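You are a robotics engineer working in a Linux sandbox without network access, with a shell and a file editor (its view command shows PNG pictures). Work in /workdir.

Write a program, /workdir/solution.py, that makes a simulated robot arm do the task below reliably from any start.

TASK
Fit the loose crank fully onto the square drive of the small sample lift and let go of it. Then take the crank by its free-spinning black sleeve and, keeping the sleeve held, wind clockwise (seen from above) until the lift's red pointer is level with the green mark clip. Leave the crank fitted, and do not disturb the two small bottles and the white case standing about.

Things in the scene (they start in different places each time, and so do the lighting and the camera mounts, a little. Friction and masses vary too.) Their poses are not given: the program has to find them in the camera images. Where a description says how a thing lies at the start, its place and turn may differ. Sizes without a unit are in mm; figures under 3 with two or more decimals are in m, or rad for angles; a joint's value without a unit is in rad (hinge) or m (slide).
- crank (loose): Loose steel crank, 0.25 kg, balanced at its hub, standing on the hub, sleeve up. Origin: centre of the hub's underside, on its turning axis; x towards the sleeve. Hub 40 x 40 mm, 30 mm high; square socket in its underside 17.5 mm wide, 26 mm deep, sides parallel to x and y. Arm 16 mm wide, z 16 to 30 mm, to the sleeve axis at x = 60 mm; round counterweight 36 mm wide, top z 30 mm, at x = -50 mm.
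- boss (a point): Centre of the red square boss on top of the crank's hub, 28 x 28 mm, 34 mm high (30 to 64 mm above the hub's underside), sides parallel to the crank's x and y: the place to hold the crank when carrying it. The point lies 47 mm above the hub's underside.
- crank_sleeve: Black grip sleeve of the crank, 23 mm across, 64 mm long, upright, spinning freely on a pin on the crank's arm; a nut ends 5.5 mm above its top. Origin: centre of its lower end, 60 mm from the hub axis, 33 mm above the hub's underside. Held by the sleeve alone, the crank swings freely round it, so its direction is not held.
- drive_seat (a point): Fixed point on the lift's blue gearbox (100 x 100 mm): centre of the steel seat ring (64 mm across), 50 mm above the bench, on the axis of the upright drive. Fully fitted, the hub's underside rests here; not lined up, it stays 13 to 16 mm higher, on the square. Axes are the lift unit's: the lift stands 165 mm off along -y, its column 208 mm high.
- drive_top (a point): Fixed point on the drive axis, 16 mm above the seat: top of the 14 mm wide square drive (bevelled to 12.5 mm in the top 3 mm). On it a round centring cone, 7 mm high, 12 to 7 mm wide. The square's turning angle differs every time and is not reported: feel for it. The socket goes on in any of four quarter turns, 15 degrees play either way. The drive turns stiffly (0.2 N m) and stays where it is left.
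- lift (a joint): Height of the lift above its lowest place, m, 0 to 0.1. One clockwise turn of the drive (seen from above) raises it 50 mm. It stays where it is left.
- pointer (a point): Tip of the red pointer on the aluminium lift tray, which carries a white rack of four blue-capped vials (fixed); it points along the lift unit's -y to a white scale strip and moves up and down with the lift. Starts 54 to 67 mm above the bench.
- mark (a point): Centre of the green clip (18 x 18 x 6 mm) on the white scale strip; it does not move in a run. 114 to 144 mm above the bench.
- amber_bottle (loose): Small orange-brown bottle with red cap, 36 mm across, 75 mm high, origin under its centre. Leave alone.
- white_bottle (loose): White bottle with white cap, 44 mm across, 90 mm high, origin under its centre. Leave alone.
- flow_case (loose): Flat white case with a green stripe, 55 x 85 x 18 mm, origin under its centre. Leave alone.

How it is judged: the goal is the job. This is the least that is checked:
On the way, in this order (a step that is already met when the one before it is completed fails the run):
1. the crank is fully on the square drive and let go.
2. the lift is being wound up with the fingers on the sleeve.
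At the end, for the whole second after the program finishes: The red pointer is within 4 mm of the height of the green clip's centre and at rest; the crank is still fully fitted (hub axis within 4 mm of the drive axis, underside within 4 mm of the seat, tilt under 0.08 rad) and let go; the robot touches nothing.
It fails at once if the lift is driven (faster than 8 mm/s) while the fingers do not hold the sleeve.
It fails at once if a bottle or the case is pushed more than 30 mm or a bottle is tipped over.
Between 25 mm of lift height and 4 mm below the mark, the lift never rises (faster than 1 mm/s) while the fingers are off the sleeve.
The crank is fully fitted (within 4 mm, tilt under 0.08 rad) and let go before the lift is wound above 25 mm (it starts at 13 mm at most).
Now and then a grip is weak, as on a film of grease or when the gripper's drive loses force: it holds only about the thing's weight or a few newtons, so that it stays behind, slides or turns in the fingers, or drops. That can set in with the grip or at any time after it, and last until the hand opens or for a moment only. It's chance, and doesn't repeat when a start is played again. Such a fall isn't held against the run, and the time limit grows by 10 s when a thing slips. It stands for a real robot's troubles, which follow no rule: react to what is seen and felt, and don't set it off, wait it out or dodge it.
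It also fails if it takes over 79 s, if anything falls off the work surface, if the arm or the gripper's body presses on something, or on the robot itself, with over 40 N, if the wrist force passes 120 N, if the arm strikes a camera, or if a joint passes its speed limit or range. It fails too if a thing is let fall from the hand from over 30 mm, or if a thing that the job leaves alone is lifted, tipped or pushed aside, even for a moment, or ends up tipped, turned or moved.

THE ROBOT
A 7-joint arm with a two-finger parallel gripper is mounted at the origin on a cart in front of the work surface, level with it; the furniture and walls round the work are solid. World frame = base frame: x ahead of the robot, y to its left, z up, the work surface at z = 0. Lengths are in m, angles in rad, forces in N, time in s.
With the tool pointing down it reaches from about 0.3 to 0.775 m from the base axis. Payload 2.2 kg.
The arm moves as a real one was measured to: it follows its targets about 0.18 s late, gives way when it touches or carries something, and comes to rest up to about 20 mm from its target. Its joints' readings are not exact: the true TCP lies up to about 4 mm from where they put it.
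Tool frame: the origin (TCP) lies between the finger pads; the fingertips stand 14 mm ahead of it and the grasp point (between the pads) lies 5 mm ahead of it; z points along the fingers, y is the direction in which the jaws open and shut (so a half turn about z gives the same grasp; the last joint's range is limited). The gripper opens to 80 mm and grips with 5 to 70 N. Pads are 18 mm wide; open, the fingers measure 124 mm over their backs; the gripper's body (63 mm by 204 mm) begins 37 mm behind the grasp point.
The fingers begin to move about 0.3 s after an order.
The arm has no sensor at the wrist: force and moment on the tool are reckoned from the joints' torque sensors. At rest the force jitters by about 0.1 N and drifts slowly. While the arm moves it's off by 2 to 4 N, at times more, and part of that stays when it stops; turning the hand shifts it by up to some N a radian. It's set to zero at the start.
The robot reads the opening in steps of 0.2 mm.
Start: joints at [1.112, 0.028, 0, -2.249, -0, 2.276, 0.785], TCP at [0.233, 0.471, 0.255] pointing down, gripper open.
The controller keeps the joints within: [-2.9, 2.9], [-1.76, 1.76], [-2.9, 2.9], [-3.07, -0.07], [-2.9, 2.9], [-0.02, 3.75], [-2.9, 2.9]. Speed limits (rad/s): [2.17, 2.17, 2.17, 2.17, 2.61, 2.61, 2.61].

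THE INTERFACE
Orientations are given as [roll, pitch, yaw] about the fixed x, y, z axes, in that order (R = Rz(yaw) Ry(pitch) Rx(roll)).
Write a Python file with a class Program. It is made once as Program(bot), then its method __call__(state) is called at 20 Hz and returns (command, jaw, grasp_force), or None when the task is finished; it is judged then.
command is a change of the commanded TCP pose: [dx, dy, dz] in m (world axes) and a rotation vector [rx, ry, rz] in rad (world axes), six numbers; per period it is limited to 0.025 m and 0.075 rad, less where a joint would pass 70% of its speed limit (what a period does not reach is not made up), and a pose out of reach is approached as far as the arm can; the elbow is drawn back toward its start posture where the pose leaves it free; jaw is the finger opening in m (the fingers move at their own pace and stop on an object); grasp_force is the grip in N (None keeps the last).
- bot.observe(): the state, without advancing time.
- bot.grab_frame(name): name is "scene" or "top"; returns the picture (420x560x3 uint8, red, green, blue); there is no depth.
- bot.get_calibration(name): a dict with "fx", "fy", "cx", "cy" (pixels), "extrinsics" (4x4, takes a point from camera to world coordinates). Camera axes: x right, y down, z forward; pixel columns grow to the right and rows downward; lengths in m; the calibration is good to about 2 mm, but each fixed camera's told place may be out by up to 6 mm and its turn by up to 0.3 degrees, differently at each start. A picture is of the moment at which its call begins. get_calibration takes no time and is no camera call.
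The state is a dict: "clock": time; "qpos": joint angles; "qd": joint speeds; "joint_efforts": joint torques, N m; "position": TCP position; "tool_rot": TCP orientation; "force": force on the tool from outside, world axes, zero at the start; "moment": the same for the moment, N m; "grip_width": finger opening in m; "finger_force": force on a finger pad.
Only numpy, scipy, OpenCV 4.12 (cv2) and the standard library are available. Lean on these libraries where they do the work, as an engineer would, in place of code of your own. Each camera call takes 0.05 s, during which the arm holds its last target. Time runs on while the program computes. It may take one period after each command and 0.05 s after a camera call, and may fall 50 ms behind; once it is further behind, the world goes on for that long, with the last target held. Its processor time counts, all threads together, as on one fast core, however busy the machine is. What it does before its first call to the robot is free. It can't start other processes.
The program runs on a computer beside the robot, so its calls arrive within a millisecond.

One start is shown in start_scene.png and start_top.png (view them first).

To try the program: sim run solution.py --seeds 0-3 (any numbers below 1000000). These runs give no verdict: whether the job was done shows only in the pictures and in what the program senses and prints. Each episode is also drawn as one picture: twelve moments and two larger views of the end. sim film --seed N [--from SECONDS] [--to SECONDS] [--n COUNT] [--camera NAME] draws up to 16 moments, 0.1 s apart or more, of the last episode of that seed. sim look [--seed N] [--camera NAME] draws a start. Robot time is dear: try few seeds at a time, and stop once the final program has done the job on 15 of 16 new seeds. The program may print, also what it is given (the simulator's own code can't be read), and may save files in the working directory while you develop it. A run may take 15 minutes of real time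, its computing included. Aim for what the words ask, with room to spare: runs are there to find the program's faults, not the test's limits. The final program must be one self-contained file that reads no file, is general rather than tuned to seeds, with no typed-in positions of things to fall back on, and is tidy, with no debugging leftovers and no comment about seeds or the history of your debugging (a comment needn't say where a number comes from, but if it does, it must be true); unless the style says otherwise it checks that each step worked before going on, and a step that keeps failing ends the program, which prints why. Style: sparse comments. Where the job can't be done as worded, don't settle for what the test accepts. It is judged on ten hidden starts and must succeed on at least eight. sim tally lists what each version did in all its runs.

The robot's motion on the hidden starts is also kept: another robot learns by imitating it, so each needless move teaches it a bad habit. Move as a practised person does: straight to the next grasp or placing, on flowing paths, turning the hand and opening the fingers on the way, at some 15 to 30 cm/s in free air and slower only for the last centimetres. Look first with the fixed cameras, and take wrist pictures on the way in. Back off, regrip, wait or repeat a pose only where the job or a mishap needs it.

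View /workdir/start_scene.png

View /workdir/start_top.png

```bash
cd /workdir; ls -la; sim --help; sim run --help; sim look --help; sim film --help; nproc; python3 -c "import cv2,scipy,numpy;print(cv2.__version__,scipy.__version__,numpy.__version__)"
```

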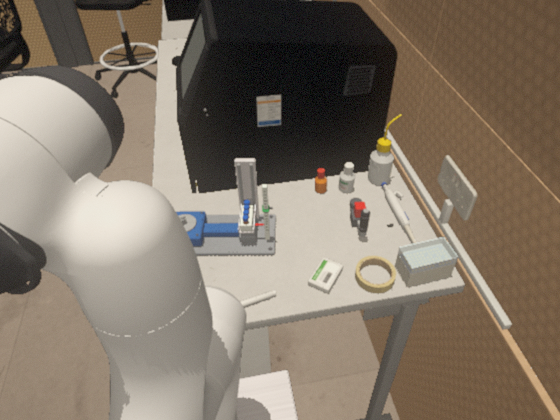

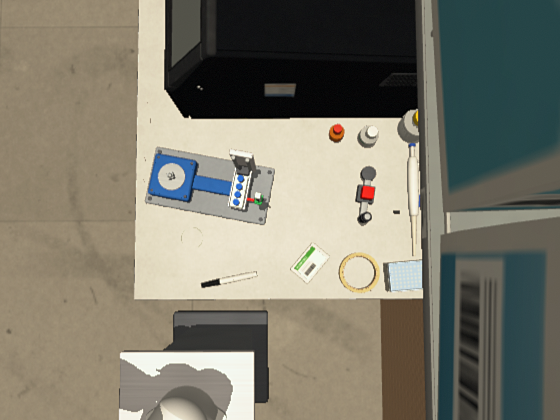

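```text
total 652
drwxr-xr-x  3 agent agent   4096 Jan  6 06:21 .
drwxr-xr-x 23 root  root    4096 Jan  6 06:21 ..
drwxr-xr-x  2 agent agent   4096 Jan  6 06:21 pics
-rw-r--r--  1 agent agent 381238 Jan  1  1970 start_scene.png
-rw-r--r--  1 agent agent 268326 Jan  1  1970 start_top.png
usage: sim [-h] {run,look,film,tally} ...

positional arguments:
  {run,look,film,tally}

options:
  -h, --help            show this help message and exit
usage: sim run [-h] [--seeds SEEDS] [--film] program

positional arguments:
  program

options:
  -h, --help     show this help message and exit
  --seeds SEEDS
  --film
usage: sim look [-h] [--seed SEED] [--camera CAMERA]

options:
  -h, --help       show this help message and exit
  --seed SEED
  --camera CAMERA
usage: sim film [-h] [--seed SEED] [--from START] [--to STOP] [--n N]
                [--camera CAMERA]

options:
  -h, --help       show this help message and exit
  --seed SEED
  --from START
  --to STOP
  --n N
  --camera CAMERA
4
4.12.0 1.16.1 2.3.5
```

```bash
cd /workdir; mkdir -p data; cat > cap.py <<'E'
import numpy as np, pickle, time, os
class Program:
    def __init__(s,bot):
        d={}
        for n in ("scene","top"):
            d[n]=[bot.grab_frame(n) for _ in range(2)]
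            d[n+"_cal"]=bot.get_calibration(n)
        d["state"]=bot.observe()
        k=len([f for f in os.listdir("/workdir/data") if f.endswith(".pkl")])
        fn="/workdir/data/s%d.pkl"%(time.time_ns())
        pickle.dump(d,open(fn,"wb"))
        print(fn, d["scene_cal"],d["top_cal"],d["state"])
    def __call__(s,st): return None
E
time sim run cap.py --seeds 0-1; ls data pics; sim look --seed 2; sim tally
```

```text
seed 0: ran (1.5 s)
  peaks (forces smoothed over 0.04 s; joint_speed as a share of its limit): {'wrist_N': 0.02, 'joint_speed': 0.0}
  printed:
    /workdir/data/s1799216544980346086.pkl {'fx': 443.9641550169953, 'fy': 443.9641550169953, 'cx': 286.12817190064493, 'cy': 201.99758767176334, 'extrinsics': array([[-0.18741289, -0.67961398,  0.70922581, -0.28384379],
           [-0.98200957,  0.14660951, -0.11900776, -0.10537573],
           [-0.02309991, -0.71877013, -0.69486394,  0.84739464],
           [ 0.        ,  0.        ,  0.        ,  1.        ]])} {'fx': 583.1584053371795, 'fy': 583.1584053371795, 'cx': 275.4656321942123, 'cy': 207.80124132465656, 'extrinsics': array([[ 0.00267317, -0.99600103,  0.0893018 ,  0.38777516],
           [-0.99999499, -0.00281414, -0.00145271, -0.19821168],
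           [ 0.00169821, -0.08929747, -0.99600355,  1.4174998 ],
           [ 0.        ,  0.        ,  0.        ,  1.        ]])} {'clock': 0.2, 'qpos': array([ 1.11190253e+00,  3.23087517e-02,  9.94714094e-05, -2.24934503e+00,
           -2.12250830e-06,  2.27661273e+00,  7.85398078e-01]), 'qd': array([ 0.00138521, -0.00204925,  0.0016894 , -0.00139313, -0.0014876 ,
            0.00050824, -0.00041686]), 'joint_efforts': array([-3.51087814e-03, -2.99713760e+01,  2.34040280e-02,  2.14709823e+01,
            4.74228004e-01,  2.45518916e+00,  3.04179810e-02]), 'position': array([0.23226328, 0.4702181 , 0.25209402]), 'tool_rot': array([-3.14159105,  0.00504105,  1.11200227]), 'force': array([-0.06302692, -0.04683866, -0.05008551]), 'moment': array([-0.00061212, -0.00338031,  0.0158945 ]), 'finger_force': 0.0, 'grip_width': 0.08058499999999999}
seed 1: ran (1.5 s)
  peaks (forces smoothed over 0.04 s; joint_speed as a share of its limit): {'wrist_N': 0.02, 'joint_speed': 0.0}
  printed:
    /workdir/data/s1799216544914279518.pkl {'fx': 443.9641550169953, 'fy': 443.9641550169953, 'cx': 286.12817190064493, 'cy': 201.99758767176334, 'extrinsics': array([[-0.14963156, -0.67910679,  0.71862672, -0.26767269],
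           [-0.98872901,  0.10647126, -0.10525591, -0.08699089],
           [-0.00503309, -0.72627669, -0.68738405,  0.85006378],
           [ 0.        ,  0.        ,  0.        ,  1.        ]])} {'fx': 583.1584053371795, 'fy': 583.1584053371795, 'cx': 275.4656321942123, 'cy': 207.80124132465656, 'extrinsics': array([[-0.01928175, -0.99771494,  0.06475432,  0.38755139],
           [-0.99979999,  0.01889699, -0.00654913, -0.20890228],
           [ 0.00531051, -0.06486765, -0.99787975,  1.41301605],
           [ 0.        ,  0.        ,  0.        ,  1.        ]])} {'clock': 0.2, 'qpos': array([ 1.11189962e+00,  3.23143735e-02,  9.91176253e-05, -2.24934454e+00,
           -2.22934458e-07,  2.27661302e+00,  7.85401089e-01]), 'qd': array([-4.29549680e-04, -2.05749387e-04, -4.84904596e-04, -2.80160035e-03,
           -2.51487113e-04,  1.30178276e-03,  9.24330249e-05]), 'joint_efforts': array([-6.86183598e-03, -2.99886658e+01,  2.83879028e-02,  2.14792986e+01,
            4.70201222e-01,  2.45302213e+00,  2.69376786e-02]), 'position': array([0.23226455, 0.47021724, 0.25209131]), 'tool_rot': array([-3.14158964,  0.0050459 ,  1.11199476]), 'force': array([-0.02962783, -0.03345606, -0.06447175]), 'moment': array([ 0.0021541 , -0.00566366,  0.00228873]), 'finger_force': 0.0, 'grip_width': 0.08058499999999999}
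2 run
data:
s1799216544914279518.pkl
s1799216544980346086.pkl

pics:
picture: /workdir/pics/look_1.png
version 1, cap.py: 2 runs, on seeds 0-1; peak wrist force 0 N, highest fall 0 mm, largest shift of a thing to be left alone 0 mm
The program as it stands hasn't run.

real	0m15.209s
user	0m0.051s
sys	0m0.017s
```

View /workdir/pics/look_1.png

```bash
cd /workdir; sim run cap.py --seeds 2-11 | grep -E "^seed|pkl" | cut -c1-60; ls pics
```

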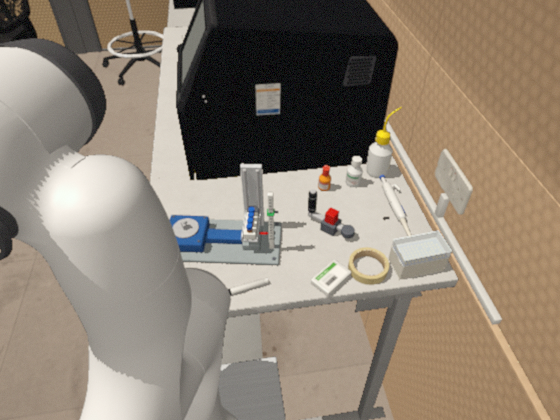

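```text
seed 2: ran (1.5 s)
    /workdir/data/s1799216572753366551.pkl {'fx': 443.964155
seed 3: ran (1.5 s)
    /workdir/data/s1799216574982470629.pkl {'fx': 443.964155
seed 4: ran (1.5 s)
    /workdir/data/s1799216577201737582.pkl {'fx': 443.964155
seed 5: ran (1.5 s)
    /workdir/data/s1799216576985122807.pkl {'fx': 443.964155
seed 6: ran (1.5 s)
    /workdir/data/s1799216587374541964.pkl {'fx': 443.964155
seed 7: ran (1.5 s)
    /workdir/data/s1799216589131547892.pkl {'fx': 443.964155
seed 8: ran (1.5 s)
    /workdir/data/s1799216591743199762.pkl {'fx': 443.964155
seed 9: ran (1.5 s)
    /workdir/data/s1799216592179337304.pkl {'fx': 443.964155
seed 10: ran (1.5 s)
    /workdir/data/s1799216598648702264.pkl {'fx': 443.964155
seed 11: ran (1.5 s)
    /workdir/data/s1799216599758008501.pkl {'fx': 443.964155
look_1.png
```

```bash
cd /workdir/data; i=0
mv s1799216544980346086.pkl 0.pkl; mv s1799216544914279518.pkl 1.pkl; mv s1799216572753366551.pkl 2.pkl; mv s1799216574982470629.pkl 3.pkl; mv s1799216577201737582.pkl 4.pkl; mv s1799216576985122807.pkl 5.pkl; mv s1799216587374541964.pkl 6.pkl; mv s1799216589131547892.pkl 7.pkl; mv s1799216591743199762.pkl 8.pkl; mv s1799216592179337304.pkl 9.pkl; mv s1799216598648702264.pkl 10.pkl; mv s1799216599758008501.pkl 11.pkl
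cd ..; cat > mont.py <<'E'
import pickle,cv2,numpy as np
D=[pickle.load(open(f"data/{i}.pkl","rb")) for i in range(12)]
for n,(x0,x1,y0,y1) in (("top",(120,440,90,310)),("scene",(140,460,120,330))):
    T=[cv2.resize(d[n][0][y0:y1,x0:x1,::-1],None,fx=2,fy=2,interpolation=cv2.INTER_CUBIC) for d in D]
    cv2.imwrite(f"pics/m_{n}.png",np.vstack([np.hstack(T[i:i+3]) for i in range(0,12,3)]))
for d in D: print(d['top_cal']['extrinsics'][:3,3],d['scene_cal']['extrinsics'][:3,3], np.std(d['top'][0].astype(float)-d['top'][1]), np.std(d['scene'][0].astype(float)-d['scene'][1]))
E
python3 mont.py
```

View /workdir/pics/m_top.png

View /workdir/pics/m_scene.png

```text
[ 0.38777516 -0.19821168  1.4174998 ] [-0.28384379 -0.10537573  0.84739464] 0.9799664443343454 3.3902909422330194
[ 0.38755139 -0.20890228  1.41301605] [-0.26767269 -0.08699089  0.85006378] 0.9896852734182292 4.374337763650213
[ 0.37382331 -0.21642684  1.44188502] [-0.28850875 -0.1056757   0.8559868 ] 0.9679662328872086 4.1495286078617335
[ 0.38907363 -0.21685296  1.43680192] [-0.27895577 -0.09399956  0.86025081] 0.9764254349132526 4.272301197967313
[ 0.38974147 -0.21069555  1.40961379] [-0.27246761 -0.08318992  0.87171872] 1.002434563441333 4.144349755621012
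[ 0.36416059 -0.21051102  1.43962199] [-0.27694104 -0.07771595  0.84866161] 1.0034745577435498 4.674922615617739
[ 0.37194065 -0.22923467  1.44052013] [-0.26611752 -0.07750306  0.8727439 ] 0.9374434178553489 4.229549703957602
[ 0.38887136 -0.19997666  1.40973722] [-0.29777418 -0.09870733  0.84434834] 1.078386722394795 3.96832090097322
[ 0.36303225 -0.20405771  1.43147813] [-0.29871559 -0.08591419  0.86754915] 1.0085154515887527 3.9018896807921397
[ 0.36176196 -0.21530098  1.4368681 ] [-0.28730644 -0.07319965  0.847968  ] 1.002019414234573 4.527021193325309
[ 0.37677239 -0.2142342   1.44338134] [-0.29700819 -0.08422072  0.84627348] 0.8922604261976305 3.6894562996046627
[ 0.36507858 -0.21198888  1.41094694] [-0.29654046 -0.08163727  0.86831325] 0.9947024143507451 4.272676439011927
```

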